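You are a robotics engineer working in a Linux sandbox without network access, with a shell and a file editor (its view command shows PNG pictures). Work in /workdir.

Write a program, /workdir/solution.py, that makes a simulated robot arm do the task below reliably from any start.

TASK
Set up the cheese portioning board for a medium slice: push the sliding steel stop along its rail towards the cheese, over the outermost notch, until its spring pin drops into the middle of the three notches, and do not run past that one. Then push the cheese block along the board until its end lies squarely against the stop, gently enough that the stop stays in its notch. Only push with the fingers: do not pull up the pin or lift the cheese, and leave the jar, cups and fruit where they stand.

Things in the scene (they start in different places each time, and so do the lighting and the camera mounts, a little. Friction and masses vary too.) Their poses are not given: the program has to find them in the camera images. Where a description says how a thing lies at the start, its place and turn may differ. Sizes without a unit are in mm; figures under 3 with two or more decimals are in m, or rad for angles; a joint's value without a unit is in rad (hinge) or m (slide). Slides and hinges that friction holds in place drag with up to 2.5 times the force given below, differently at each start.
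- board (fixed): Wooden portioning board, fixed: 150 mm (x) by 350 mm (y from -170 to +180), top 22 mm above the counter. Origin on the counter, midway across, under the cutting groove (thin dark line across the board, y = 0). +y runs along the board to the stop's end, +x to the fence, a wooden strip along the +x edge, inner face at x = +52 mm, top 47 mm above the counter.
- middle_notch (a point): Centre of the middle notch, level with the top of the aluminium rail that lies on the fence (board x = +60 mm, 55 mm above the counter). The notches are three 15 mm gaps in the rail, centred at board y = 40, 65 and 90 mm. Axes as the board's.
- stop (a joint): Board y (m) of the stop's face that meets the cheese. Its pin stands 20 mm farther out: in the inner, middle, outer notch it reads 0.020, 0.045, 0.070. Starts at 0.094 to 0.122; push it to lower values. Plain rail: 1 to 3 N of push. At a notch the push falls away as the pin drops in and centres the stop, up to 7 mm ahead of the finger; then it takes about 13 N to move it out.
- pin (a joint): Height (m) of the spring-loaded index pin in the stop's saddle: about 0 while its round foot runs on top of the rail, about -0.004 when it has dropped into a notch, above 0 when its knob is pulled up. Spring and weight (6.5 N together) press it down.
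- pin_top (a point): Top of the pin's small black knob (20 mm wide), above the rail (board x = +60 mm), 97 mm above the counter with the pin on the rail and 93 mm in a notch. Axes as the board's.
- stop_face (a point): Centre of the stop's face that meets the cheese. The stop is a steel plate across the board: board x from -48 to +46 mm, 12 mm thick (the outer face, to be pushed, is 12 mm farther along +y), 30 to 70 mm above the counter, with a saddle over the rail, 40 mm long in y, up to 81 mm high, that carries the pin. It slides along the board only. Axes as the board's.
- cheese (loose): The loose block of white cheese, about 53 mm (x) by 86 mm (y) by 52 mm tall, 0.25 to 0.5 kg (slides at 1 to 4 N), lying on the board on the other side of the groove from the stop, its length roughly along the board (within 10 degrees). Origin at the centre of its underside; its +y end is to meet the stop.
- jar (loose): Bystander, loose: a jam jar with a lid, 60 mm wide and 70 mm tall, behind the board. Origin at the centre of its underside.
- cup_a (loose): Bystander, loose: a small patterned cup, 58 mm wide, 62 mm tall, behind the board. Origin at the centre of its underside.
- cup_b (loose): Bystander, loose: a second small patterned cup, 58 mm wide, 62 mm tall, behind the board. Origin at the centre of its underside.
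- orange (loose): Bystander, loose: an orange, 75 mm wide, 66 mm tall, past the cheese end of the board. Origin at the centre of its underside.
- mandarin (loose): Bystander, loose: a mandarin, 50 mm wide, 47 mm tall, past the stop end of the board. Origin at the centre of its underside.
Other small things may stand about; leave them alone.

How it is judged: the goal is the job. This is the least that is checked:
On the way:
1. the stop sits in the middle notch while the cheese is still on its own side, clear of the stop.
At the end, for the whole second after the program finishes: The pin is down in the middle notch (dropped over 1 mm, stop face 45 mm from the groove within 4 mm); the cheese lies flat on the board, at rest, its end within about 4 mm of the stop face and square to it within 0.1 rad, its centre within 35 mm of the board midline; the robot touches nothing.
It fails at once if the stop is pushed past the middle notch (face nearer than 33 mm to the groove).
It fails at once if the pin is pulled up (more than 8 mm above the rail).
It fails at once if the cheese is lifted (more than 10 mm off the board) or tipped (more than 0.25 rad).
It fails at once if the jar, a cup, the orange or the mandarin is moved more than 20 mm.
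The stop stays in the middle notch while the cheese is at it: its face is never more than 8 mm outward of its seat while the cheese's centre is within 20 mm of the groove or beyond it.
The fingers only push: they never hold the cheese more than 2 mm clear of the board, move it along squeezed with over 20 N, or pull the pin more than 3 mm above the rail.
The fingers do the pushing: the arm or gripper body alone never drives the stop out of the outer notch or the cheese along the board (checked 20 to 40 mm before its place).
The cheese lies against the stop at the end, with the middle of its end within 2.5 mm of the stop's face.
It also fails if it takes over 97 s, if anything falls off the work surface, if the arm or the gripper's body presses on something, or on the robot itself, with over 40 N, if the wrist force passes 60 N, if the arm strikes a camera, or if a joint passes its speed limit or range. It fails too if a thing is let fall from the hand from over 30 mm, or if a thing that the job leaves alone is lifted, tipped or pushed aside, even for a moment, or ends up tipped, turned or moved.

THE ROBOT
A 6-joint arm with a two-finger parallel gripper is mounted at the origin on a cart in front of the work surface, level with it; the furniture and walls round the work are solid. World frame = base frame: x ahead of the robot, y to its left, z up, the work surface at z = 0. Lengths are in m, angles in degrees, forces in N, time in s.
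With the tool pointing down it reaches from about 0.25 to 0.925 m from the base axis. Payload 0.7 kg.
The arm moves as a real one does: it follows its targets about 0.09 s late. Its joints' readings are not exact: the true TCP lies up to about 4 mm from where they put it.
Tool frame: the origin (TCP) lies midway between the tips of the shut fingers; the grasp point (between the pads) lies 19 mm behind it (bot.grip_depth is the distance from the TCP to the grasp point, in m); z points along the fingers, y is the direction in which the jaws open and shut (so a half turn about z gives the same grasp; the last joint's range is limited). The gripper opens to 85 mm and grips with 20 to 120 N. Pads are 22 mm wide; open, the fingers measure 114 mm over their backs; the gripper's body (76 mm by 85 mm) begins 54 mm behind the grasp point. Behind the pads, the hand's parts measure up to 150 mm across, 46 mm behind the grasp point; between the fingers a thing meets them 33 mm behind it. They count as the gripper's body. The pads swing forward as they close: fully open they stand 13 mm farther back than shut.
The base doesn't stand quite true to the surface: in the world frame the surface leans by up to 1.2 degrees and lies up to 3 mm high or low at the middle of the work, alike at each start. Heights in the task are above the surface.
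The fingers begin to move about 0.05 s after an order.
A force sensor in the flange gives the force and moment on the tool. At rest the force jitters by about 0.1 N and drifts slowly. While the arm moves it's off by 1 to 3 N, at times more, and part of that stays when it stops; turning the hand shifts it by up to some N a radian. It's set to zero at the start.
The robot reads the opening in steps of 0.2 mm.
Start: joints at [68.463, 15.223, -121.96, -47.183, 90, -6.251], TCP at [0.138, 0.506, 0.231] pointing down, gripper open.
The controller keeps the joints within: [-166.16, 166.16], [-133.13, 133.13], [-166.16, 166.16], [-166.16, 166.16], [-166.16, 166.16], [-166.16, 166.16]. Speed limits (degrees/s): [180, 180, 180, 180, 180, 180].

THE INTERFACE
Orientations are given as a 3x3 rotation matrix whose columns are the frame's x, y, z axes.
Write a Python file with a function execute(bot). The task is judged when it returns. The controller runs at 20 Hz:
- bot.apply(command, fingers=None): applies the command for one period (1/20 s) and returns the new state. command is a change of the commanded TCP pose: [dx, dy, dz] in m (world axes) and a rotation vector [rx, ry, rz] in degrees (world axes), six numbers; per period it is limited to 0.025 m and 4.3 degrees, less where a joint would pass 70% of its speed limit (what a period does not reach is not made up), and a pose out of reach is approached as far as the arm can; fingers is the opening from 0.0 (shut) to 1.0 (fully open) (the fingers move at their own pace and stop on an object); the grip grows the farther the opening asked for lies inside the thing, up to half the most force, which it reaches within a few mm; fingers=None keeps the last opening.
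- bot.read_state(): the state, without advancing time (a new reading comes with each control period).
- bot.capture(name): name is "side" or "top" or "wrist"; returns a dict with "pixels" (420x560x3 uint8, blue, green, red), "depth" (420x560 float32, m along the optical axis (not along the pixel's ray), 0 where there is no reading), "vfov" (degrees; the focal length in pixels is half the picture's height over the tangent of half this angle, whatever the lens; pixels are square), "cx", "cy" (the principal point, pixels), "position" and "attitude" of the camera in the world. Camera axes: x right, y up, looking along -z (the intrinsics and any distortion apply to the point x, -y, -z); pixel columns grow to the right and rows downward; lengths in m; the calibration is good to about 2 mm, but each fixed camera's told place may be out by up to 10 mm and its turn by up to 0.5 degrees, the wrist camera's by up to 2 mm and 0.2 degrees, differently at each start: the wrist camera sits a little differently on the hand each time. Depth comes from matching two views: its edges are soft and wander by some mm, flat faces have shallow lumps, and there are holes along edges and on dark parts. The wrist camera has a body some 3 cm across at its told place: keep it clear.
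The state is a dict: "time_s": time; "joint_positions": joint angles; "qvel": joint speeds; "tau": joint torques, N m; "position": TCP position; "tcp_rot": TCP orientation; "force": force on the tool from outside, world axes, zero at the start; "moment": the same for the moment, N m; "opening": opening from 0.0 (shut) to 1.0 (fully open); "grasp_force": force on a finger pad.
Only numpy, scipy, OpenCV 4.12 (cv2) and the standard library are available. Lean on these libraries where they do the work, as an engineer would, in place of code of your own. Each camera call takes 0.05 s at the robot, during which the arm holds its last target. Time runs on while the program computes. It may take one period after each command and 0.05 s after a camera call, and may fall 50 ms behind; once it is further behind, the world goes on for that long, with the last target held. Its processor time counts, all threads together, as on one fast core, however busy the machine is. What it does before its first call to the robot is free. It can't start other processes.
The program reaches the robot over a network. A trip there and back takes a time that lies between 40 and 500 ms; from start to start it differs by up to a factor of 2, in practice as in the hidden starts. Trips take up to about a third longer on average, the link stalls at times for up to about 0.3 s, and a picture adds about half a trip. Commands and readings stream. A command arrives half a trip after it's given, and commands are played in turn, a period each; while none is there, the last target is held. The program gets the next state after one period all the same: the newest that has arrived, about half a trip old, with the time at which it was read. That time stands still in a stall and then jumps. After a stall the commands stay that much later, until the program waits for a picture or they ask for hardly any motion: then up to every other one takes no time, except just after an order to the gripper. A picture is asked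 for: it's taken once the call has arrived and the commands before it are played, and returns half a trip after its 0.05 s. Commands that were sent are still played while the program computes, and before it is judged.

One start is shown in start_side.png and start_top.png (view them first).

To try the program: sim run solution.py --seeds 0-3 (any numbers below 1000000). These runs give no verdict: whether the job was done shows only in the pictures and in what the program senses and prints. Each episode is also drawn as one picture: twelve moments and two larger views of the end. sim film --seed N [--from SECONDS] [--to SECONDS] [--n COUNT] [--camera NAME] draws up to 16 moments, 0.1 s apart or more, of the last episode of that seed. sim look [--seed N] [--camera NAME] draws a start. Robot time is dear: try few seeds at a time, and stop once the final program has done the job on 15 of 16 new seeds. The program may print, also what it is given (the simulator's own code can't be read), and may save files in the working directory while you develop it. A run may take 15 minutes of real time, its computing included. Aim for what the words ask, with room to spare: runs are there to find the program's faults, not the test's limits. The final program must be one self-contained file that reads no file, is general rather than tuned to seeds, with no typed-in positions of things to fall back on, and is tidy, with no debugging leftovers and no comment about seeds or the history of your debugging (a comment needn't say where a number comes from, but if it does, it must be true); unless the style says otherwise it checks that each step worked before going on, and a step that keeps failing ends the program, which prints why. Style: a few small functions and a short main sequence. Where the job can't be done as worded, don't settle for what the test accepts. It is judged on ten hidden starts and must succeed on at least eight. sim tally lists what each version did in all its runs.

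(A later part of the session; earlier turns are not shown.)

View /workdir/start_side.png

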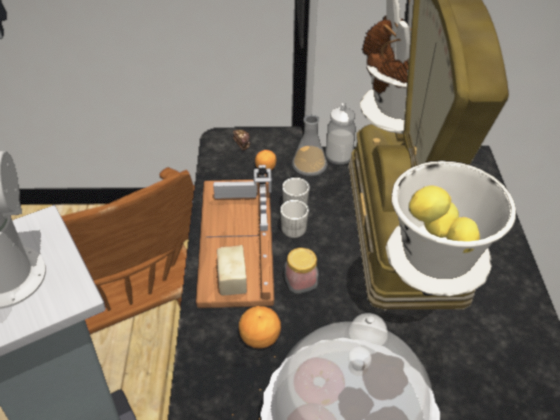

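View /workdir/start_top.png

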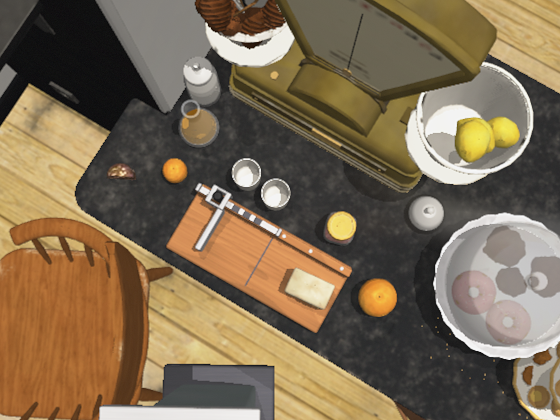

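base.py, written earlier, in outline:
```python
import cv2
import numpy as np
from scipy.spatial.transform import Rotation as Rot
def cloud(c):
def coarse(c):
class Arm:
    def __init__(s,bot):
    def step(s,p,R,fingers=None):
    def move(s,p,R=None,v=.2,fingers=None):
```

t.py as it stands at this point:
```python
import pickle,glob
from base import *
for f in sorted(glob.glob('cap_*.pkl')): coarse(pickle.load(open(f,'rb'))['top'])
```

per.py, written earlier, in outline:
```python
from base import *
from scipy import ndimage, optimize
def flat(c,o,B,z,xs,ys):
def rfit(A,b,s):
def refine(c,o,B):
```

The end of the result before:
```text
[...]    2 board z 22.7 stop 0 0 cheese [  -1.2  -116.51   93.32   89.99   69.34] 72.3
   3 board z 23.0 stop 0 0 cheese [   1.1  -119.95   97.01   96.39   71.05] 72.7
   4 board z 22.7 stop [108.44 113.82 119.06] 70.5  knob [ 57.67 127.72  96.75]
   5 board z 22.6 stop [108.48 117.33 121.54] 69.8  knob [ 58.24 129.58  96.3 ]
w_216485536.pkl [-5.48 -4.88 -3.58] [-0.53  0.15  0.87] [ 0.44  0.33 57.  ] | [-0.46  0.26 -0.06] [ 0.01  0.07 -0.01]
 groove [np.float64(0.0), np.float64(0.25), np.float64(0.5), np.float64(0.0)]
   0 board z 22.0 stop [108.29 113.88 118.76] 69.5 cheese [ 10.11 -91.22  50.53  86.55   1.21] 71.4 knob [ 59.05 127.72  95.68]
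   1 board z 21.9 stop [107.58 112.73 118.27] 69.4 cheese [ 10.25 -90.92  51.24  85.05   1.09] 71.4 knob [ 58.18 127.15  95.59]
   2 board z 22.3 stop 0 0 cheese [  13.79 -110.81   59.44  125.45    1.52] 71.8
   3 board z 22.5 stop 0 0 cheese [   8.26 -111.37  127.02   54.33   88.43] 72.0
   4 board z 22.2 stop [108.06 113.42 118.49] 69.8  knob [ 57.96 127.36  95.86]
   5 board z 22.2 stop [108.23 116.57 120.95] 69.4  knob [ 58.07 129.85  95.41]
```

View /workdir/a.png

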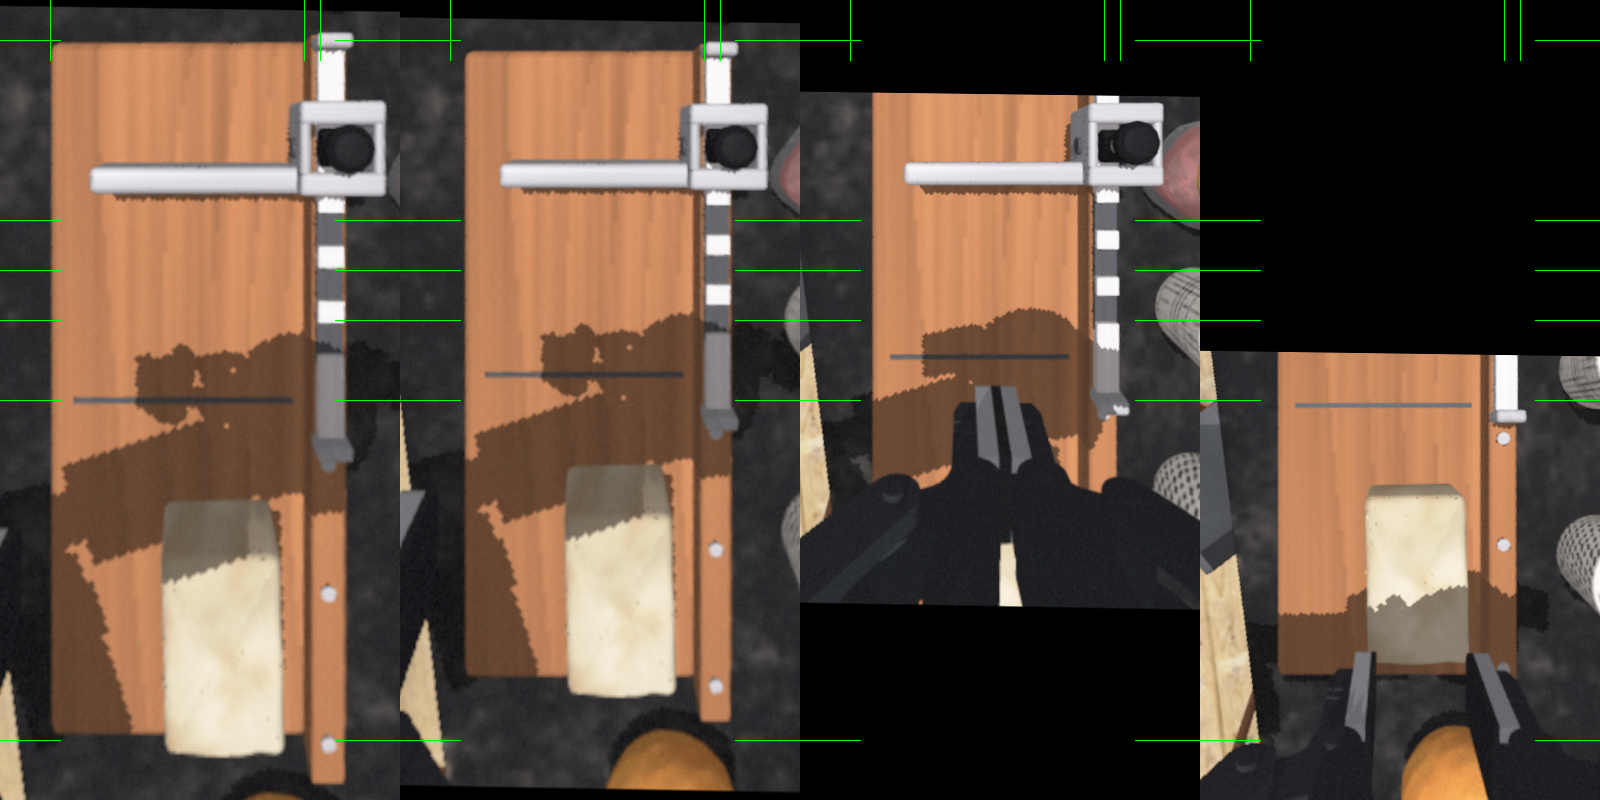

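```bash
cd /workdir; cat > t.py <<'E'
import pickle,glob
from base import *
np.set_printoptions(precision=1,suppress=True)
for f in sorted(glob.glob('w_*.pkl')):
  d=pickle.load(open(f,'rb'))
  for i in(2,4):
    s=d['s%d'%i]; L=((cloud(d[i])-s['position'])@s['tcp_rot']*1e3).reshape(-1,3)
    print(f,i,'cam',(d[i]['position']-s['position'])@s['tcp_rot']*1e3)
    for z in range(0,-80,-8):
        Q=L[(L[:,2]<z)&(L[:,2]>z-8)&(abs(L[:,0])<45)&(abs(L[:,1])<80)]
        if len(Q)>10: print('  ',z,len(Q),'x',np.percentile(Q[:,0],[50,90,98]),'y',np.percentile(Q[:,1],[1,99]))
E
python3 t.py
```

```text
w_216483427.pkl 2 cam [  83.6   -9.3 -143.2]
   0 242 x [3.5 9.3 9.9] y [-41.3  38.2]
   -8 772 x [ 6.6  9.8 10.2] y [-30.4  30.2]
   -16 1110 x [ 6.   9.7 10.1] y [-41.8  32.4]
   -24 1230 x [ 6.   9.7 10.1] y [-43.2  67.3]
   -32 1635 x [ 6.8  9.8 10.1] y [-44.   47.6]
   -40 1825 x [ 8.1 11.8 12.4] y [-49.1  55.5]
   -48 5133 x [10.2 11.5 12.4] y [-47.1  49.2]
   -56 7147 x [ 8.2 11.  11.7] y [-49.9  50.2]
   -64 5091 x [10.9 15.8 16.3] y [-54.   53.9]
   -72 4275 x [15.3 16.2 16.6] y [-54.7  53.6]
w_216483427.pkl 4 cam [  83.4   -9.4 -143. ]
   0 174 x [7.5 9.3 9.9] y [-47.5  34.5]
   -8 660 x [8.5 9.6 9.9] y [-22.7  14.7]
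   -16 898 x [6.2 9.5 9.8] y [-26.6  43. ]
   -24 1032 x [ 6.5  9.7 10.1] y [-45.1  41.3]
   -32 1261 x [ 7.7  9.8 10.2] y [-38.2  41.7]
   -40 1869 x [ 9.8 11.7 12.3] y [-41.5  42.5]
   -48 5016 x [10.2 11.3 12.3] y [-36.3  36.7]
   -56 6577 x [ 9.5 11.  11.7] y [-40.8  41.8]
   -64 5968 x [10.7 15.6 16.1] y [-47.1  47.5]
   -72 4384 x [15.  16.  16.5] y [-48.6  49.3]
w_216483637.pkl 2 cam [  83.6   -9.4 -143.2]
   0 280 x [3.1 8.4 8.7] y [-48.6  45.1]
   -8 788 x [4.9 8.8 9.1] y [-37.8  36. ]
   -16 1070 x [5.  8.9 9.3] y [-46.4  40.5]
   -24 1145 x [4.9 9.  9.3] y [-51.4  52.3]
   -32 1608 x [5.5 8.9 9.3] y [-42.4  59.4]
   -40 2043 x [ 8.7 10.8 11.5] y [-49.5  54.3]
   -48 5761 x [ 9.  10.4 11.3] y [-45.4  50.3]
   -56 6260 x [ 8.8 10.2 10.9] y [-49.5  52.6]
   -64 5334 x [ 9.9 14.9 15.4] y [-53.   55.4]
   -72 3630 x [14.4 15.3 15.7] y [-53.4  54.1]
w_216483637.pkl 4 cam [  83.4   -9.4 -143. ]
   0 163 x [7.1 8.6 8.8] y [-14.7  25.6]
   -8 612 x [8.  8.9 9.1] y [-18.7  21.2]
   -16 862 x [5.6 9.  9.3] y [-29.1  51.8]
   -24 1079 x [7.5 9.  9.4] y [-24.9  47. ]
   -32 1290 x [6.7 8.9 9.3] y [-43.   47.9]
   -40 2122 x [ 9.1 10.7 11.4] y [-35.6  43.1]
   -48 5994 x [ 9.  10.2 11.3] y [-34.5  38.1]
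   -56 6031 x [ 9.  10.  10.8] y [-40.4  44.3]
   -64 6462 x [ 9.7 14.6 15.2] y [-46.1  49.3]
   -72 3708 x [14.2 15.1 15.5] y [-48.   50.3]
w_216485536.pkl 2 cam [  83.6   -9.4 -143.3]
   0 197 x [3.1 9.  9.5] y [-31.8  40.1]
   -8 758 x [ 6.1  9.7 10. ] y [-28.   36.4]
   -16 991 x [ 6.   9.7 10.1] y [-42.6  52.5]
   -24 1145 x [ 6.2  9.8 10.3] y [-34.   49.5]
   -32 1518 x [ 6.9  9.7 10.1] y [-36.8  55.8]
   -40 1720 x [ 7.8 11.4 12.1] y [-48.3  56.6]
   -48 4743 x [10.1 11.4 12.2] y [-45.1  50.7]
   -56 6987 x [ 8.4 10.9 11.5] y [-47.6  52.3]
   -64 5054 x [10.6 15.5 16.1] y [-51.9  55.2]
   -72 3852 x [15.2 16.  16.4] y [-52.6  53.8]
w_216485536.pkl 4 cam [  83.4   -9.4 -143. ]
   0 156 x [7.3 9.1 9.4] y [-31.3  38. ]
   -8 640 x [8.4 9.3 9.7] y [-19.5  49.8]
   -16 827 x [5.8 9.6 9.9] y [-35.   49.1]
   -24 1026 x [ 7.7  9.9 10.2] y [-37.3  49.2]
   -32 1284 x [ 8.   9.7 10.2] y [-33.  47.]
   -40 1774 x [ 9.2 11.5 12.1] y [-35.1  46.4]
   -48 4985 x [ 9.9 11.1 12. ] y [-33.   40.4]
   -56 6581 x [ 9.6 10.8 11.4] y [-38.6  44.3]
   -64 6073 x [10.5 15.4 15.9] y [-44.9  49.8]
   -72 4188 x [14.9 15.9 16.3] y [-46.8  50.7]
```

```bash
cd /workdir; cat > solution.py <<'E'
"""Set the cheese board's stop to the middle notch, then push the cheese against it.

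The hand points down with its jaws across the board and pushes with the sides of
its pads. Places are in the board's frame (m, rad) unless they are called world.
"""
from collections import namedtuple

import cv2
import numpy as np
from scipy import ndimage, optimize
from scipy.spatial.transform import Rotation

PERIOD = 0.05
BOARD_TOP, BOARD_HALF_WIDTH, RAIL_X = 0.022, 0.075, 0.060
STOP_TOP, STOP_THICKNESS, SEAT = 0.070, 0.012, 0.045
PIN_OFFSET, KNOB_ON_RAIL = 0.020, 0.097
CHEESE_TOP, CHEESE_SIZE = 0.074, (0.053, 0.086)
PAD_HALF_WIDTH = 0.011
SURVEY_Z, LOOK_Z, CLEAR_Z = 0.22, 0.16, 0.115     # TCP heights
STOP_PUSH_X, STOP_PUSH_Z, CHEESE_PUSH_Z = -0.012, 0.048, 0.039
FORK = 0.3            # opening at which both pads bear on the cheese's end
STANDOFF = 0.008      # gap left when the fingers come down behind a thing
ATTEMPTS = 3
HAND_DOWN = np.array([[0.0, 1, 0], [1, 0, 0], [0, 0, -1]])  # tool x along board y

Frame = namedtuple("Frame", "origin axes")
Stop = namedtuple("Stop", "face pin_drop")
Cheese = namedtuple("Cheese", "rear yaw length")  # rear: xy of the pushed end's middle


class Failure(Exception):
    """A step of the job did not work."""


def turn(yaw):
    return Rotation.from_rotvec([0, 0, yaw]).as_matrix()


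def heading(yaw):
    return turn(yaw)[:2, 1]


# ---------------------------------------------------------------- seeing

def focal(shot):
    return shot["depth"].shape[0] / 2 / np.tan(np.radians(shot["vfov"] / 2))


def points(shot, frame):
    """Each pixel's point in the frame; NaN where there is no depth."""
    depth = np.where(shot["depth"] > 0, shot["depth"], np.nan)
    v, u = np.indices(depth.shape)
    rays = np.dstack([u - shot["cx"], shot["cy"] - v, np.full(u.shape, -focal(shot))])
    world = rays * (depth / focal(shot))[..., None] @ shot["attitude"].T + shot["position"]
    return (world - frame.origin) @ frame.axes


def within(xyz, centre, half_size):
    return np.all(np.abs(xyz - centre) < half_size, axis=-1)


def largest_patch(mask, what):
    labels, count = ndimage.label(ndimage.binary_opening(ndimage.binary_closing(mask), iterations=2))
    if count == 0:
        raise Failure(f"cannot see the {what}")
    return mask & (labels == 1 + np.argmax(np.bincount(labels.ravel())[1:]))


def rectangle(xyz):
    """Centre, yaw of the long side from +y (within a quarter turn) and (width, length)."""
    centre, size, degrees = cv2.minAreaRect(xyz[:, :2].astype(np.float32))
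    degrees += 90 * (size[0] > size[1])
    return np.array(centre), np.radians((degrees + 90) % 180 - 90), np.sort(size)


def robust_fit(inputs, values, scale):
    """Slopes and offset of a linear fit that ignores outliers."""
    design = np.column_stack([inputs, np.ones(len(values))])
    start = np.r_[np.zeros(design.shape[1] - 1), np.median(values)]
    return optimize.least_squares(lambda k: design @ k - values, start, lambda k: design,
                                  loss="cauchy", f_scale=scale).x


def woodiness(shot, board, xs, ys):
    """Red against blue on a grid of the board's top; shadows change it little."""
    x, y = np.meshgrid(xs, ys)
    world = np.dstack([x, y, np.full_like(x, BOARD_TOP)]) @ board.axes.T + board.origin
    seen = ((world - shot["position"]) @ shot["attitude"]).astype(np.float32)
    u = shot["cx"] - focal(shot) * seen[..., 0] / seen[..., 2]
    v = shot["cy"] + focal(shot) * seen[..., 1] / seen[..., 2]
    blue, _, red = cv2.split(cv2.remap(shot["pixels"].astype(np.float32), u.astype(np.float32),
                                       v.astype(np.float32), cv2.INTER_LINEAR))
    return (red - blue) / (red + blue + 20)


def find_board(shot):
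    """Rough board frame from the top camera: the wooden slab, with its fence at +x."""
    xyz = points(shot, Frame(np.zeros(3), np.eye(3)))
    hue, saturation, _ = cv2.split(cv2.cvtColor(shot["pixels"], cv2.COLOR_BGR2HSV))
    wood = ((hue < 20) | (hue > 170)) & (saturation > 70) & (np.abs(xyz[..., 2] - 0.032) < 0.027)
    slab = xyz[largest_patch(wood, "board")]
    centre, yaw, size = rectangle(slab)
    if np.any(np.abs(size - [0.150, 0.350]) > 0.03):
        raise Failure(f"the wooden patch measures {size.round(3)} m, unlike the board")
    origin = np.r_[centre, np.median(slab[:, 2]) - BOARD_TOP]
    local = (xyz - origin) @ turn(yaw)
    plus, minus = (np.median(local[within(local, [x, 0, 0], [0.008, 0.15, 0.1]), 2])
                   for x in (RAIL_X, -RAIL_X))
    return Frame(origin, turn(yaw if plus > minus else yaw + np.pi))


def refine_board(shot, board):
    """Board frame from a wrist picture: its top's plane, its free edge, then its groove."""
    xyz = points(shot, board)[::3, ::3]
    top = xyz[within(xyz, [-0.01, 0, BOARD_TOP], [0.05, 0.15, 0.02])]
    if len(top) < 500:
        raise Failure("the wrist camera does not see the board")
    slope_x, slope_y, height = robust_fit(top[:, :2], top[:, 2], 0.001)
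    board = Frame(board.origin + board.axes[:, 2] * (height - BOARD_TOP),
                  board.axes @ Rotation.from_rotvec([slope_y, -slope_x, 0]).as_matrix())

    xs, ys = np.arange(-0.10, -0.05, 0.0005), np.arange(-0.14, 0.16, 0.002)
    rise = ndimage.gaussian_filter1d(woodiness(shot, board, xs, ys), 2, axis=1, order=1)
    slope, edge = robust_fit(ys, xs[rise.argmax(axis=1)], 0.0005)
    board = Frame(board.origin + board.axes[:, 0] * (edge + BOARD_HALF_WIDTH), board.axes @ turn(-slope))

    xs, ys = np.arange(-0.06, 0.04, 0.001), np.arange(-0.03, 0.03, 0.00025)
    profile = np.median(woodiness(shot, board, xs, ys), axis=1)
    dip = ndimage.grey_closing(profile, 24) - profile
    if dip.max() < 0.05:
        raise Failure("cannot see the cutting groove")
    groove = ys[ndimage.gaussian_filter1d(dip, 4).argmax()]
    return Frame(board.origin + board.axes[:, 1] * groove, board.axes)


def find_stop(xyz):
    """The stop's place from its pin's knob, and how far the pin has dropped."""
    knob = xyz[largest_patch(within(xyz, [RAIL_X, 0.095, 0.096], [0.016, 0.075, 0.009]), "pin's knob")]
    face = np.mean(np.percentile(knob[:, 1], [5, 95])) - PIN_OFFSET
    plate = xyz[within(xyz, [0, face + STOP_THICKNESS / 2, STOP_TOP], [0.04, 0.003, 0.005])]
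    if len(plate) < 50:
        raise Failure("cannot see the stop's plate")
    knob_height = np.percentile(knob[:, 2], 75) - np.median(plate[:, 2]) + STOP_TOP
    return Stop(face, KNOB_ON_RAIL - knob_height)


def find_cheese(xyz, stop):
    """The outline of the cheese's top, on the near side of the stop."""
    level = within(xyz, [-0.015, -0.05, CHEESE_TOP - 0.002], [0.063, 0.13, 0.008])
    centre, yaw, size = rectangle(xyz[largest_patch(level & (xyz[..., 1] < stop.face), "cheese")])
    if np.any(np.abs(size - CHEESE_SIZE) > 0.012):
        raise Failure(f"the block measures {size.round(3)} m, unlike the cheese")
    return Cheese(centre - heading(yaw) * size[1] / 2, yaw, size[1])


# ---------------------------------------------------------------- moving

class Hand:
    """Keeps the commanded pose and moves it in the board's frame."""

    def __init__(self, bot, board):
        self.bot, self.board, self.state = bot, board, bot.read_state()
        self.position, self.rotation = self.state["position"], self.state["tcp_rot"]

    @property
    def place(self):
        return (self.position - self.board.origin) @ self.board.axes

    @property
    def force(self):
        return self.state["force"] @ self.board.axes

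    def step(self, position, rotation, fingers=None):
        spin = Rotation.from_matrix(rotation @ self.rotation.T).as_rotvec(degrees=True)
        self.state = self.bot.apply(np.r_[position - self.position, spin], fingers)
        self.position, self.rotation = position, rotation

    def wait(self, seconds):
        for _ in range(round(seconds / PERIOD)):
            self.step(self.position, self.rotation)

    def move(self, place, yaw=0.0, speed=0.15, fingers=None, max_force=np.inf):
        """Straight, eased move; gives up if the force changes by more than max_force."""
        start, rotation, force = self.position, self.rotation, self.force
        shift = self.board.origin + self.board.axes @ place - start
        spin = Rotation.from_matrix(self.board.axes @ turn(yaw) @ HAND_DOWN @ rotation.T).as_rotvec()
        seconds = max(np.linalg.norm(shift) / speed, np.linalg.norm(spin) / 0.6, 0.3)
        for t in np.linspace(0, 1, int(seconds / PERIOD) + 2)[1:]:
            share = t * t * (3 - 2 * t)
            self.step(start + share * shift, Rotation.from_rotvec(share * spin).as_matrix() @ rotation, fingers)
            if np.linalg.norm(self.force - force) > max_force:
                self.move((start - self.board.origin) @ self.board.axes, yaw, 0.05)
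                raise Failure(f"met over {max_force} N on the way to {np.round(place, 3)}")

    def lower(self, xy, z, yaw, fingers):
        self.move([*xy, CLEAR_Z], yaw, fingers=fingers)
        self.wait(0.3)
        self.move([*xy, z], yaw, 0.04, max_force=10)

    def withdraw(self, back):
        """Back off along the board, then rise clear of everything on it."""
        x, y, z = self.place
        self.move([x, y + back, z], speed=0.03)
        self.move([x, y + back, CLEAR_Z], speed=0.1)

    def picture(self):
        self.wait(0.4)
        return self.bot.capture("wrist")

    def look(self, y):
        """Points seen with the wrist camera nearly straight above board y."""
        self.move([0, y - 0.055, LOOK_Z], fingers=FORK)
        return points(self.picture(), self.board)


# ---------------------------------------------------------------- the job

def survey(bot):
    """Find the board, bring the hand over it and measure it from there."""
    hand = Hand(bot, find_board(bot.capture("top")))
    hand.move([0, 0.04, SURVEY_Z], speed=0.22)
    shot = hand.picture()
    hand.board = refine_board(shot, hand.board)
    xyz = points(shot, hand.board)
    stop = find_stop(xyz)
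    return hand, stop, find_cheese(xyz, stop)


def seated(stop):
    return abs(stop.face - SEAT) < 0.0025 and stop.pin_drop > 0.002


def set_stop(hand, stop):
    """Push the stop to just short of its seat, where the pin draws it in."""
    reach = STOP_THICKNESS + PAD_HALF_WIDTH
    aim = SEAT + 0.002
    for _ in range(ATTEMPTS):
        hand.lower([STOP_PUSH_X, stop.face + reach + STANDOFF], STOP_PUSH_Z, 0, fingers=0.0)
        hand.move([STOP_PUSH_X, aim + reach, STOP_PUSH_Z], speed=0.012, max_force=35)
        hand.wait(0.3)
        hand.withdraw(STANDOFF)
        stop = find_stop(hand.look(SEAT))
        print(f"stop at {stop.face * 1e3:.1f} mm, pin down {stop.pin_drop * 1e3:.1f} mm")
        if seated(stop):
            return stop
        if stop.face < SEAT:
            break
        aim -= min(stop.face - SEAT, 0.003)
    raise Failure("the pin did not settle in the middle notch")


def feel_for_stop(hand, last_y):
    """Creep on until the push rises above the cheese's own drag; True if it did."""
    creep = hand.board.axes[:, 1] * 0.001 * PERIOD
    pushes = []
    while hand.place[1] < last_y:
        hand.step(hand.position + creep, hand.rotation)
        pushes.append(-hand.force[1])
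        if len(pushes) > 30 and np.mean(pushes[-2:]) > np.median(pushes[15:]) + 3.0:
            return True
    return False


def push_cheese(hand, cheese, stop):
    """Push with both pads: first steer the cheese square and mid-board, then ease it home."""
    home = stop.face - cheese.length - PAD_HALF_WIDTH
    contact = cheese.rear - heading(cheese.yaw) * PAD_HALF_WIDTH
    hand.lower(contact - heading(cheese.yaw) * STANDOFF, CHEESE_PUSH_Z, cheese.yaw, FORK)
    hand.move([*contact, CHEESE_PUSH_Z], cheese.yaw, 0.015, max_force=12)
    x = (cheese.rear + heading(cheese.yaw) * cheese.length / 2)[0]
    run = home - 0.02 - contact[1]
    if run > 0:
        x += np.clip(np.clip(x, -0.01, 0.01) - x, -0.15 * run, 0.15 * run)
        hand.move([x, home - 0.02, CHEESE_PUSH_Z], speed=0.018, max_force=12)
    hand.move([x, home - 0.006, CHEESE_PUSH_Z], speed=0.01, max_force=12)
    touched = feel_for_stop(hand, home + 0.005)
    hand.withdraw(-STANDOFF)
    return touched


def place_cheese(hand, cheese, stop):
    cheese = find_cheese(hand.look(cheese.rear[1] + cheese.length / 2), stop)
    length = cheese.length
    for _ in range(ATTEMPTS):
        touched = push_cheese(hand, cheese, stop)
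        xyz = hand.look(SEAT - 0.01)
        stop = find_stop(xyz)
        cheese = find_cheese(xyz, stop)._replace(length=length)
        gap = stop.face - (cheese.rear + heading(cheese.yaw) * length)[1]
        x = (cheese.rear + heading(cheese.yaw) * length / 2)[0]
        print(f"cheese: contact felt {touched}, gap {gap * 1e3:.1f} mm, skew {cheese.yaw:.3f} rad, "
              f"{x * 1e3:.0f} mm off the midline; stop at {stop.face * 1e3:.1f} mm, "
              f"pin down {stop.pin_drop * 1e3:.1f} mm")
        if not seated(stop):
            raise Failure("the stop has left the middle notch")
        if touched and gap < 0.002 and abs(cheese.yaw) < 0.06 and abs(x) < 0.032:
            return
    raise Failure("the cheese does not lie squarely against the stop")


def execute(bot):
    try:
        hand, stop, cheese = survey(bot)
        stop = set_stop(hand, stop)
        place_cheese(hand, cheese, stop)
        print("done")
    except Failure as failure:
        print(f"stopped: {failure}")
E
cat > logtail.py <<'E'

import pickle as _pk, time as _tm
_exec=execute
class _B:
    def __init__(s,b): s.b=b; s.log=[]; s.shots=[]; s.p=b.read_state()['position'].copy()
    def read_state(s): return s.b.read_state()
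    def apply(s,c,f=None):
        st=s.b.apply(c,f); s.p=s.p+c[:3]; s.log.append((s.p,st)); return st
    def capture(s,n):
        c=s.b.capture(n); s.shots.append((len(s.log),n,c)); return c
_fc=find_cheese
def find_cheese(*a):
    c=_fc(*a); print('   seen cheese rear',(c.rear*1e3).round(1),'yaw %.1f len %.1f'%(np.degrees(c.yaw),c.length*1e3), 'stop %.1f %.1f'%(a[1].face*1e3,a[1].pin_drop*1e3)); return c
_rb=refine_board; _keep={}
def refine_board(*a):
    b=_rb(*a); _keep['board']=tuple(b); return b
def execute(bot):
    b=_B(bot)
    try: _exec(b)
    finally:
        tag='%09d'%(_tm.time()*1000%1e9); print('log',tag)
        _pk.dump(dict(log=b.log,shots=b.shots,**_keep),open('logs/%s.pkl'%tag,'wb'))
E
mkdir -p logs; cat > t.py <<'E'
import pickle,glob
from solution import *
for f in sorted(glob.glob('w_*.pkl')):
    d=pickle.load(open(f,'rb'))
    b=find_board(d['top']); b=refine_board(d[0],b); print(b.origin)
    s0=find_stop(points(d[0],b))
    for i in (0,1,2,4):
        x=points(d[i],b)
        for fn in (lambda:find_stop(x),lambda:find_cheese(x,s0)):
            try: print(i,fn())
            except Failure as e: print(i,e)
E
python3 t.py
```

```text
[ 0.43712676 -0.20021697  0.00131686]
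0 Stop(face=np.float64(0.10252332549180072), pin_drop=np.float64(0.00044650232793384814))
0 Cheese(rear=array([-0.01547063, -0.12917178]), yaw=np.float64(0.1925384574609178), length=np.float64(0.09064389765262604))
1 Stop(face=np.float64(0.10240694143321188), pin_drop=np.float64(0.0003619675061734273))
1 Cheese(rear=array([-0.01618153, -0.12680628]), yaw=np.float64(0.1924322805572077), length=np.float64(0.08840035647153854))
2 cannot see the pin's knob
2 Cheese(rear=array([-0.01775445, -0.12730916]), yaw=np.float64(0.186690139062347), length=np.float64(0.08848918229341507))
4 Stop(face=np.float64(0.10265678801615767), pin_drop=np.float64(0.0004971405953150543))
4 the block measures [0.007 0.034] m, unlike the cheese
[ 4.42295290e-01 -1.91105327e-01 -3.71607499e-04]
0 Stop(face=np.float64(0.10738804655034735), pin_drop=np.float64(0.00012964620937747084))
0 Cheese(rear=array([-0.0322836 , -0.15346753]), yaw=np.float64(-0.33076966739391256), length=np.float64(0.09229090809822083))
1 Stop(face=np.float64(0.10799121619124545), pin_drop=np.float64(0.00024810288154747395))
1 Cheese(rear=array([-0.03270186, -0.15164469]), yaw=np.float64(-0.3351909142776076), length=np.float64(0.09060389548540115))
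2 cannot see the pin's knob
2 Cheese(rear=array([-0.03306724, -0.15142976]), yaw=np.float64(-0.3298973489788571), length=np.float64(0.09021356701850891))
4 Stop(face=np.float64(0.10759950624483443), pin_drop=np.float64(0.00020158911314120675))
4 the block measures [0.007 0.035] m, unlike the cheese
[ 0.46759128 -0.1490402   0.00131057]
0 Stop(face=np.float64(0.10736878573126628), pin_drop=np.float64(0.00046926872484483184))
0 Cheese(rear=array([ 0.01073877, -0.13853967]), yaw=np.float64(0.019570409879204616), length=np.float64(0.09089751541614532))
1 Stop(face=np.float64(0.10726703865875821), pin_drop=np.float64(0.00018270333495055968))
1 Cheese(rear=array([ 0.01072589, -0.13587915]), yaw=np.float64(0.013464537795790613), length=np.float64(0.08792069554328918))
2 cannot see the pin's knob
2 Cheese(rear=array([ 0.00967168, -0.13686894]), yaw=np.float64(0.013569506914334466), length=np.float64(0.08934703469276428))
4 Stop(face=np.float64(0.10707418630375563), pin_drop=np.float64(0.00045309168855134363))
4 the block measures [0.007 0.035] m, unlike the cheese
```

```bash
cd /workdir; cat solution.py logtail.py > dev.py; sim run dev.py --seeds 0-2; cat > plot.py <<'E'
import pickle,sys,numpy as np,cv2,glob
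def panel(series,title,W=1500,H=200):
    im=np.full((H,W,3),255,np.uint8)
    t0=min(s[0].min() for s in series);t1=max(s[0].max() for s in series);a=min(s[1].min() for s in series);b=max(s[1].max() for s in series)
    X=lambda t:(50+(t-t0)/(t1-t0)*(W-60)).astype(int); Y=lambda v:(H-20-(v-a)/(b-a+1e-9)*(H-35)).astype(int)
    nice=lambda r:min([k*10.**e for k in(1,2,5) for e in range(-2,3) if k*10.**e>=r])
    st=nice((b-a)/8)
    for v in np.arange(np.ceil(a/st)*st,b,st): cv2.line(im,(50,Y(v)),(W,Y(v)),(220,)*3); cv2.putText(im,'%g'%round(v,3),(0,Y(v)),0,.4,0)
    st=nice((t1-t0)/25)
    for v in np.arange(np.ceil(t0/st)*st,t1,st): cv2.line(im,(X(v),0),(X(v),H-20),(220,)*3); cv2.putText(im,'%g'%round(v,3),(X(v),H-5),0,.4,0)
    for (t,v),c in zip(series,[(0,0,220),(0,150,0),(220,0,0),(0,0,0)]): cv2.polylines(im,[np.c_[X(t),Y(v)].astype(np.int32)],False,c)
    cv2.putText(im,title,(60,12),0,.45,0); return im
def load(f):
    d=pickle.load(open(f,'rb')); o,B=d['board']
    t=np.array([s['time_s'] for _,s in d['log']]); c=(np.array([p for p,_ in d['log']])-o)@B*1e3
    p=(np.array([s['position'] for _,s in d['log']])-o)@B*1e3; F=np.array([s['force'] for _,s in d['log']])@B
    return d,t,c,p,F
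if __name__=='__main__':
  ims=[]
  for f in sorted(glob.glob('logs/*.pkl'),key=__import__('os').path.getmtime)[-int(sys.argv[1]):]:
    d,t,c,p,F=load(f); k=p[:,2]<52
    ims.append(panel([(t,F[:,i]) for i in range(3)],f+' F xyz vs t'))
    a=k&(p[:,1]>30); b=k&(p[:,1]<-25)&(p[:,1]>-70)
    ims.append(np.hstack([panel([(p[a,1]-23,F[a,1]),(c[a,1]-23,F[a,1])],'Fy vs face (read, cmd)',750),panel([(p[b,1],-F[b,1]),(c[b,1],-F[b,1])],'cheese -Fy vs y (read, cmd)',750)]))
  cv2.imwrite('a.png',np.vstack(ims))
E
python3 plot.py 3
```

View /workdir/a.png

```text
seed 0: ran (39.3 s)
  peaks (forces smoothed over 0.04 s; joint_speed as a share of its limit): {'wrist_N': 29.24, 'joint_speed': 0.28}
  printed:
       seen cheese rear [  10.6 -139.1] yaw 1.8 len 91.0 stop 106.9 0.3
    stop at 45.7 mm, pin down 4.2 mm
       seen cheese rear [   9.6 -135.4] yaw 1.2 len 87.3 stop 45.7 4.2
       seen cheese rear [  8.9 -42.1] yaw 0.1 len 87.7 stop 45.8 4.3
    cheese: contact felt True, gap 0.6 mm, skew 0.001 rad, 9 mm off the midline; stop at 45.8 mm, pin down 4.3 mm
    done
    log 216873235
seed 1: ran (37.79 s)
  peaks (forces smoothed over 0.04 s; joint_speed as a share of its limit): {'wrist_N': 24.5, 'joint_speed': 0.3}
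  printed:
       seen cheese rear [ -15.6 -129.7] yaw 11.2 len 91.4 stop 102.7 0.4
    stop at 46.0 mm, pin down 4.4 mm
       seen cheese rear [ -18.2 -125.7] yaw 10.5 len 86.8 stop 46.0 4.4
       seen cheese rear [-16. -42.] yaw -0.2 len 88.2 stop 46.1 4.4
    cheese: contact felt True, gap 1.3 mm, skew -0.003 rad, -16 mm off the midline; stop at 46.1 mm, pin down 4.4 mm
    done
    log 216861044
seed 2: ran (72.53 s)
  peaks (forces smoothed over 0.04 s; joint_speed as a share of its limit): {'wrist_N': 27.84, 'joint_speed': 0.29}
  printed:
       seen cheese rear [ -32.7 -152.2] yaw -20.1 len 91.1 stop 107.2 0.2
    stop at 46.1 mm, pin down 4.1 mm
       seen cheese rear [ -32.7 -148.5] yaw -19.1 len 87.4 stop 46.1 4.1
       seen cheese rear [ -9.8 -42.9] yaw 0.1 len 89.3 stop 46.5 4.2
    cheese: contact felt True, gap 2.0 mm, skew 0.002 rad, -10 mm off the midline; stop at 46.5 mm, pin down 4.2 mm
       seen cheese rear [ -9.9 -42.9] yaw -0.1 len 89.4 stop 46.6 4.1
    cheese: contact felt True, gap 2.1 mm, skew -0.002 rad, -10 mm off the midline; stop at 46.6 mm, pin down 4.1 mm
       seen cheese rear [ -9.6 -42.7] yaw 0.2 len 88.8 stop 46.1 4.2
    cheese: contact felt True, gap 1.4 mm, skew 0.003 rad, -10 mm off the midline; stop at 46.1 mm, pin down 4.2 mm
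    done
    log 216932067
seed 0 drawn, picture: /workdir/pics/film_10_0.png
seed 1 drawn, picture: /workdir/pics/film_10_1.png
seed 2 drawn, picture: /workdir/pics/film_10_2.png
3 run
```

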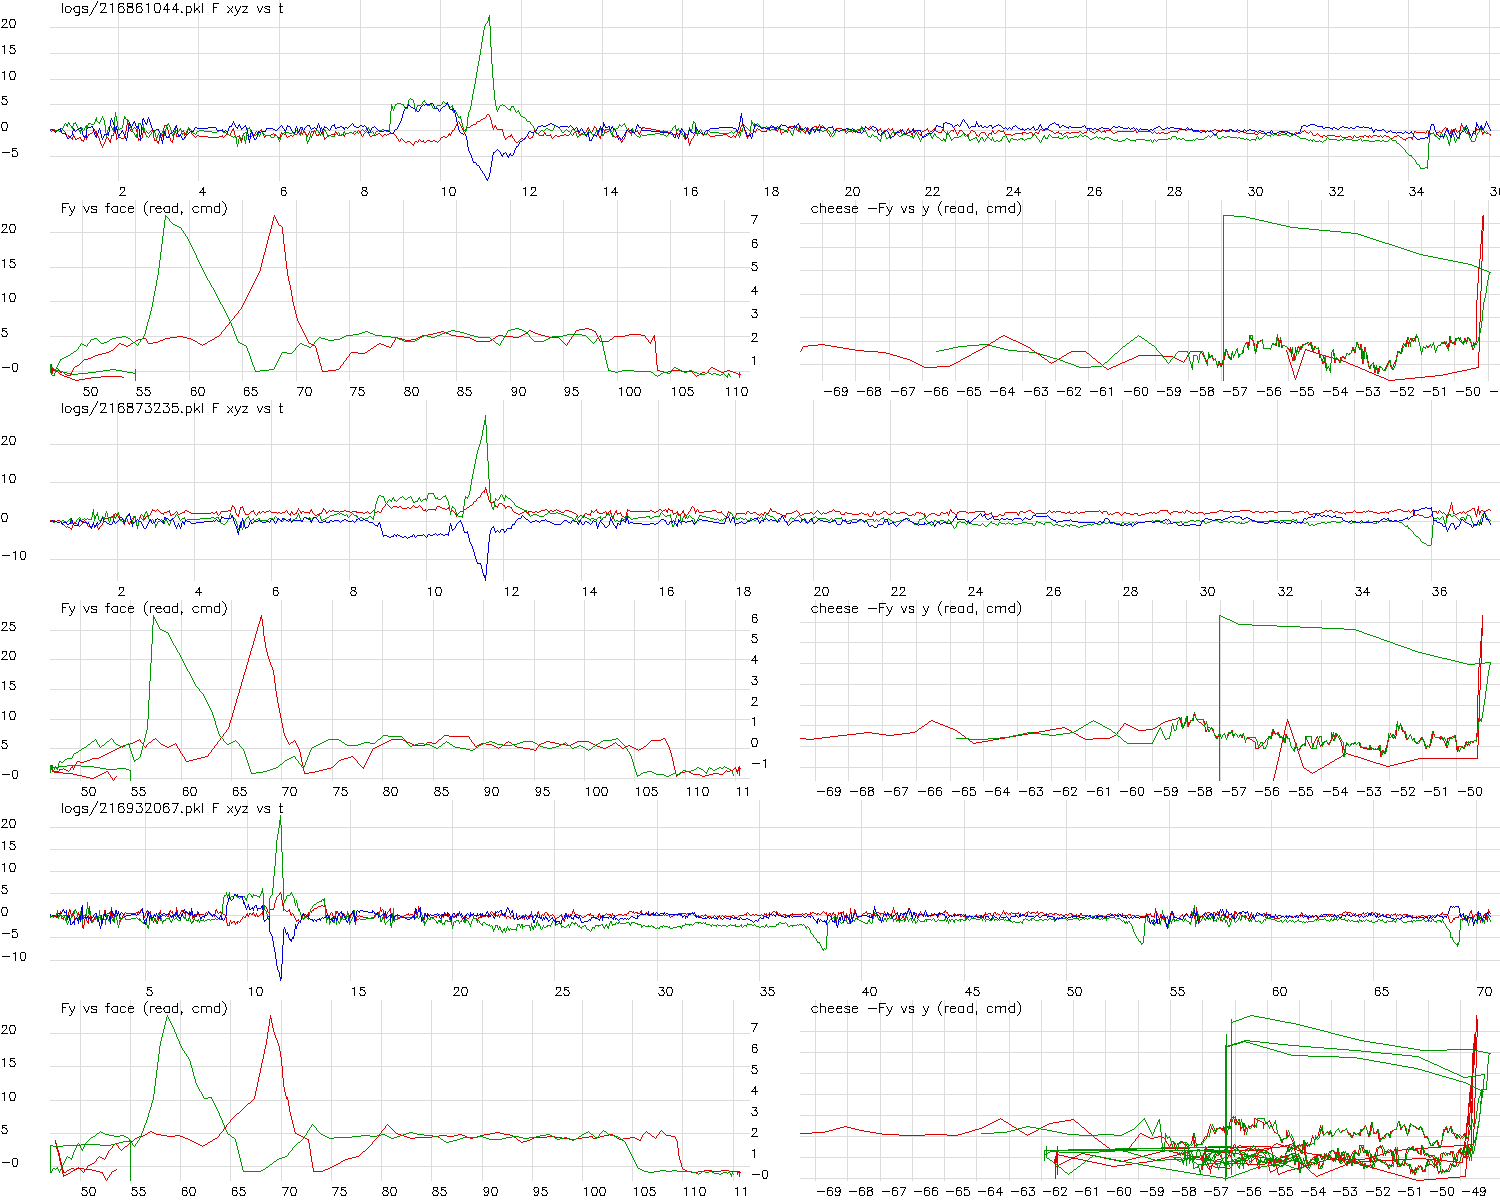

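```bash
cd /workdir; cat > t.py <<'E'
import pickle,glob,os,sys
from solution import *
from per import flat
ims=[]
for f in sorted(glob.glob('logs/*.pkl'),key=os.path.getmtime)[-3:]:
    d=pickle.load(open(f,'rb')); b=Frame(*d['board']); c=d['shots'][-1][2]
    xs=np.arange(-.06,.08,.00025); ys=np.arange(.09,-.06,-.00025)
    im=flat(c,*b,.070,xs,ys)
    for y in(45,57,-41): cv2.line(im,(0,360-4*y),(40,360-4*y),(0,255,0))
    z=points(c,b)[...,2]; z=cv2.applyColorMap(np.clip(np.nan_to_num(z-.05)/.03*255,0,255).astype(np.uint8),cv2.COLORMAP_TURBO)
    ims.append(np.vstack([im,flat(dict(c,pixels=z),*b,.070,xs,ys)]))
cv2.imwrite('a.png',np.hstack(ims))
E
python3 t.py
```

View /workdir/a.png

View /workdir/pics/film_10_2.png

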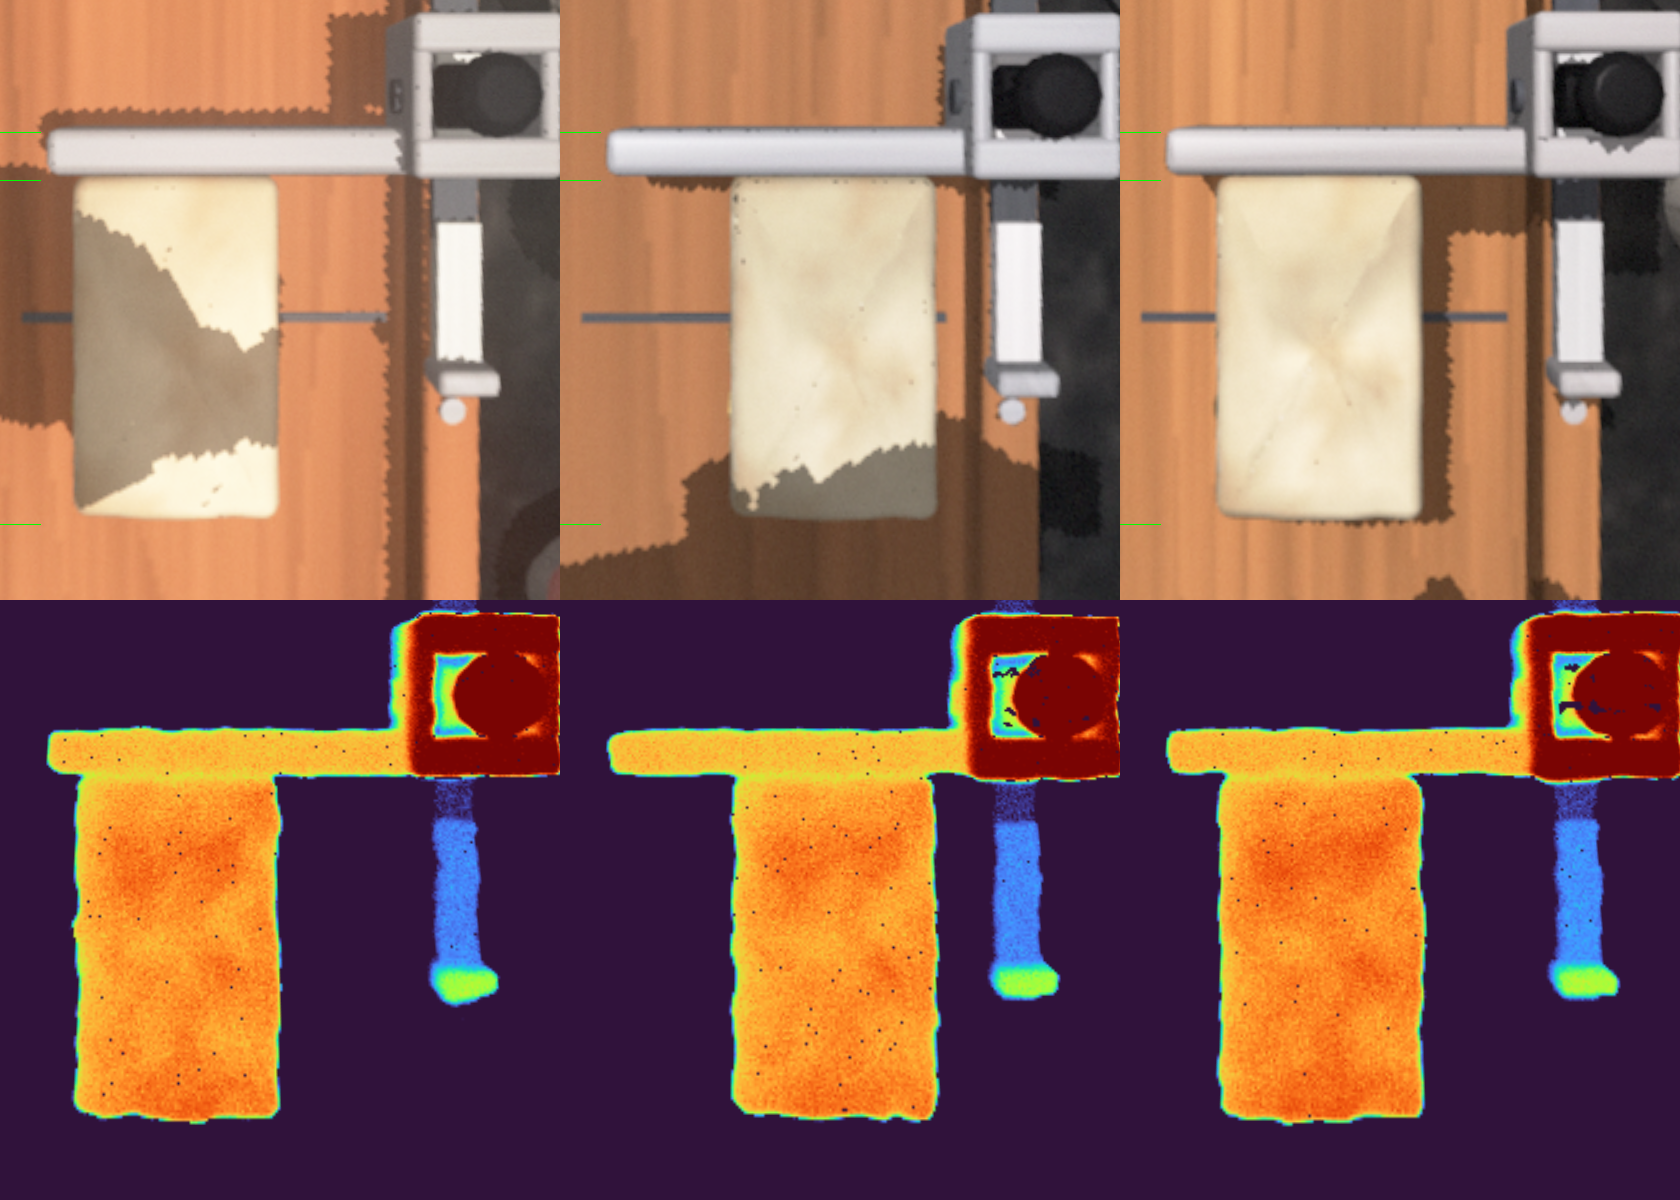

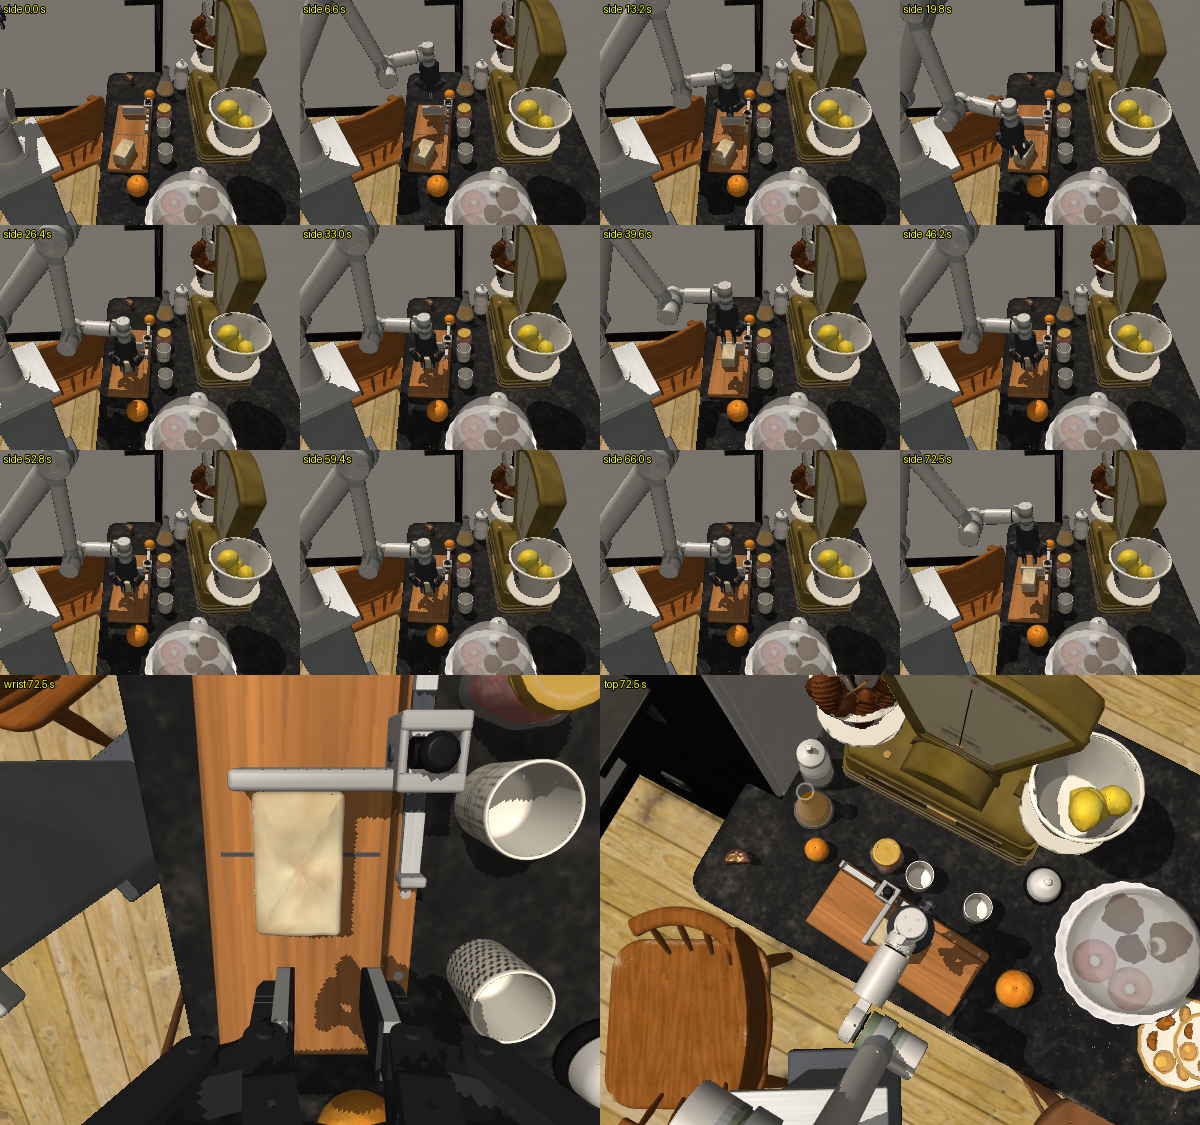

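```bash
cd /workdir; cat > t.py <<'E'
import pickle,glob,os,sys
import solution
from solution import *
np.set_printoptions(precision=1,suppress=True)
def rectangle(xyz):
    _, size, degrees = cv2.minAreaRect(xyz[:, :2].astype(np.float32))
    yaw = np.radians((degrees + 90 * (size[0] > size[1]) + 90) % 180 - 90)
    axes = turn(yaw)[:2, :2]
    low, high = np.percentile(xyz[:, :2] @ axes, [2, 98], axis=0)
    return axes @ (low + high) / 2, yaw, (high - low) / 0.96
solution.rectangle=rectangle
for f in sorted(glob.glob('logs/*.pkl'),key=os.path.getmtime)[-3:]:
    d=pickle.load(open(f,'rb')); b=Frame(*d['board']); print(f)
    bb=find_board(d['shots'][0][2]); print((bb.origin-b.origin)@b.axes*1e3)
    for _,n,c in d['shots'][1:]:
        x=points(c,b)
        try: s=find_stop(x)
        except Failure: pass
        try: ch=find_cheese(x,s); print('  ',ch.rear*1e3,np.degrees(ch.yaw).round(1),(ch.length*1e3).round(1),(s.face*1e3).round(1))
        except Failure as e: print(e)
        O=x[within(x,[0,-.24,.05],[.1,.062,.02])]
        if len(O)>100: print('     orange x',np.percentile(O[:,0],[1,99])*1e3,'edge y',np.percentile(O[:,1],99.5)*1e3)
    x=points(d['shots'][0][2],b)+0; x-= (bb.origin-b.origin)@b.axes-[0,.005,0]
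    O=x[within(x,[0,-.24,.05],[.1,.062,.02])];print('   top: orange x',np.percentile(O[:,0],[1,99])*1e3,'edge y',np.percentile(O[:,1],[.5,99.5])*1e3)
E
python3 t.py; for s in 10 11 12 13 14 15 16 17 18 19 20 21; do sim look --seed $s --camera top; done
```

```text
logs/216861044.pkl
[-12.3   9.8  -2.1]
   [ -16.6 -121.8] 11.2 83.4 102.7
     orange x [14.5 69.2] edge y -180.1116294853716
   [ -16.7 -121. ] 11.2 83.6 46.0
     orange x [11.4 55.6] edge y -184.62779933480684
   [ -18.2 -122.8] 10.5 83.2 46.0
     orange x [-22.5  74.8] edge y -188.07986743738863
   [-15.9 -37.7] -0.2 83.9 46.1
     orange x [ 0.8 52.8] edge y -191.5670993229188
   top: orange x [ 6.2 92.8] edge y [-300.5 -199.1]
logs/216873235.pkl
[2.4 6.6 3.6]
   [  10.7 -130.7] 1.8 83.2 106.9
     orange x [ 9.8 68.2] edge y -184.0099896011484
   [  12.3 -131. ] 2.1 84.0 45.7
     orange x [-5.2 61.4] edge y -180.09678550217524
   [   9.1 -132. ] 1.2 83.1 45.7
     orange x [ 2.1 70. ] edge y -198.96320428710385
   [  8.5 -37.6] 0.1 83.6 45.8
     orange x [ 4.8 58.9] edge y -190.81330858755538
   top: orange x [ 6.3 73. ] edge y [-271.2 -205. ]
logs/216932067.pkl
[ 2.3 11.9  5.4]
   [ -31.2 -144.3] -20.1 83.4 107.2
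     orange x [-35.1  67.8] edge y -179.9664998204769
the block measures [0.  0.1] m, unlike the cheese
     orange x [-5.  60.5] edge y -184.22790249787894
   [ -31.7 -145.4] -19.1 83.4 46.1
     orange x [-11.5  76.3] edge y -207.05346134236595
   [ -9.8 -37.8] 0.1 84.6 46.5
     orange x [-10.7  57.7] edge y -187.16379908235572
   [-10.  -37.6] -0.1 84.5 46.6
     orange x [-8.3 57.7] edge y -183.16208105598608
   [ -9.8 -37.8] 0.2 84.3 46.1
     orange x [-10.   58.3] edge y -187.16704788873443
   top: orange x [ 7.5 78.4] edge y [-279.6 -216.9]
picture: /workdir/pics/look_1.png
picture: /workdir/pics/look_2.png
picture: /workdir/pics/look_3.png
picture: /workdir/pics/look_4.png
picture: /workdir/pics/look_5.png
picture: /workdir/pics/look_6.png
picture: /workdir/pics/look_7.png
picture: /workdir/pics/look_8.png
picture: /workdir/pics/look_9.png
picture: /workdir/pics/look_10.png
picture: /workdir/pics/look_11.png
picture: /workdir/pics/look_12.png
```

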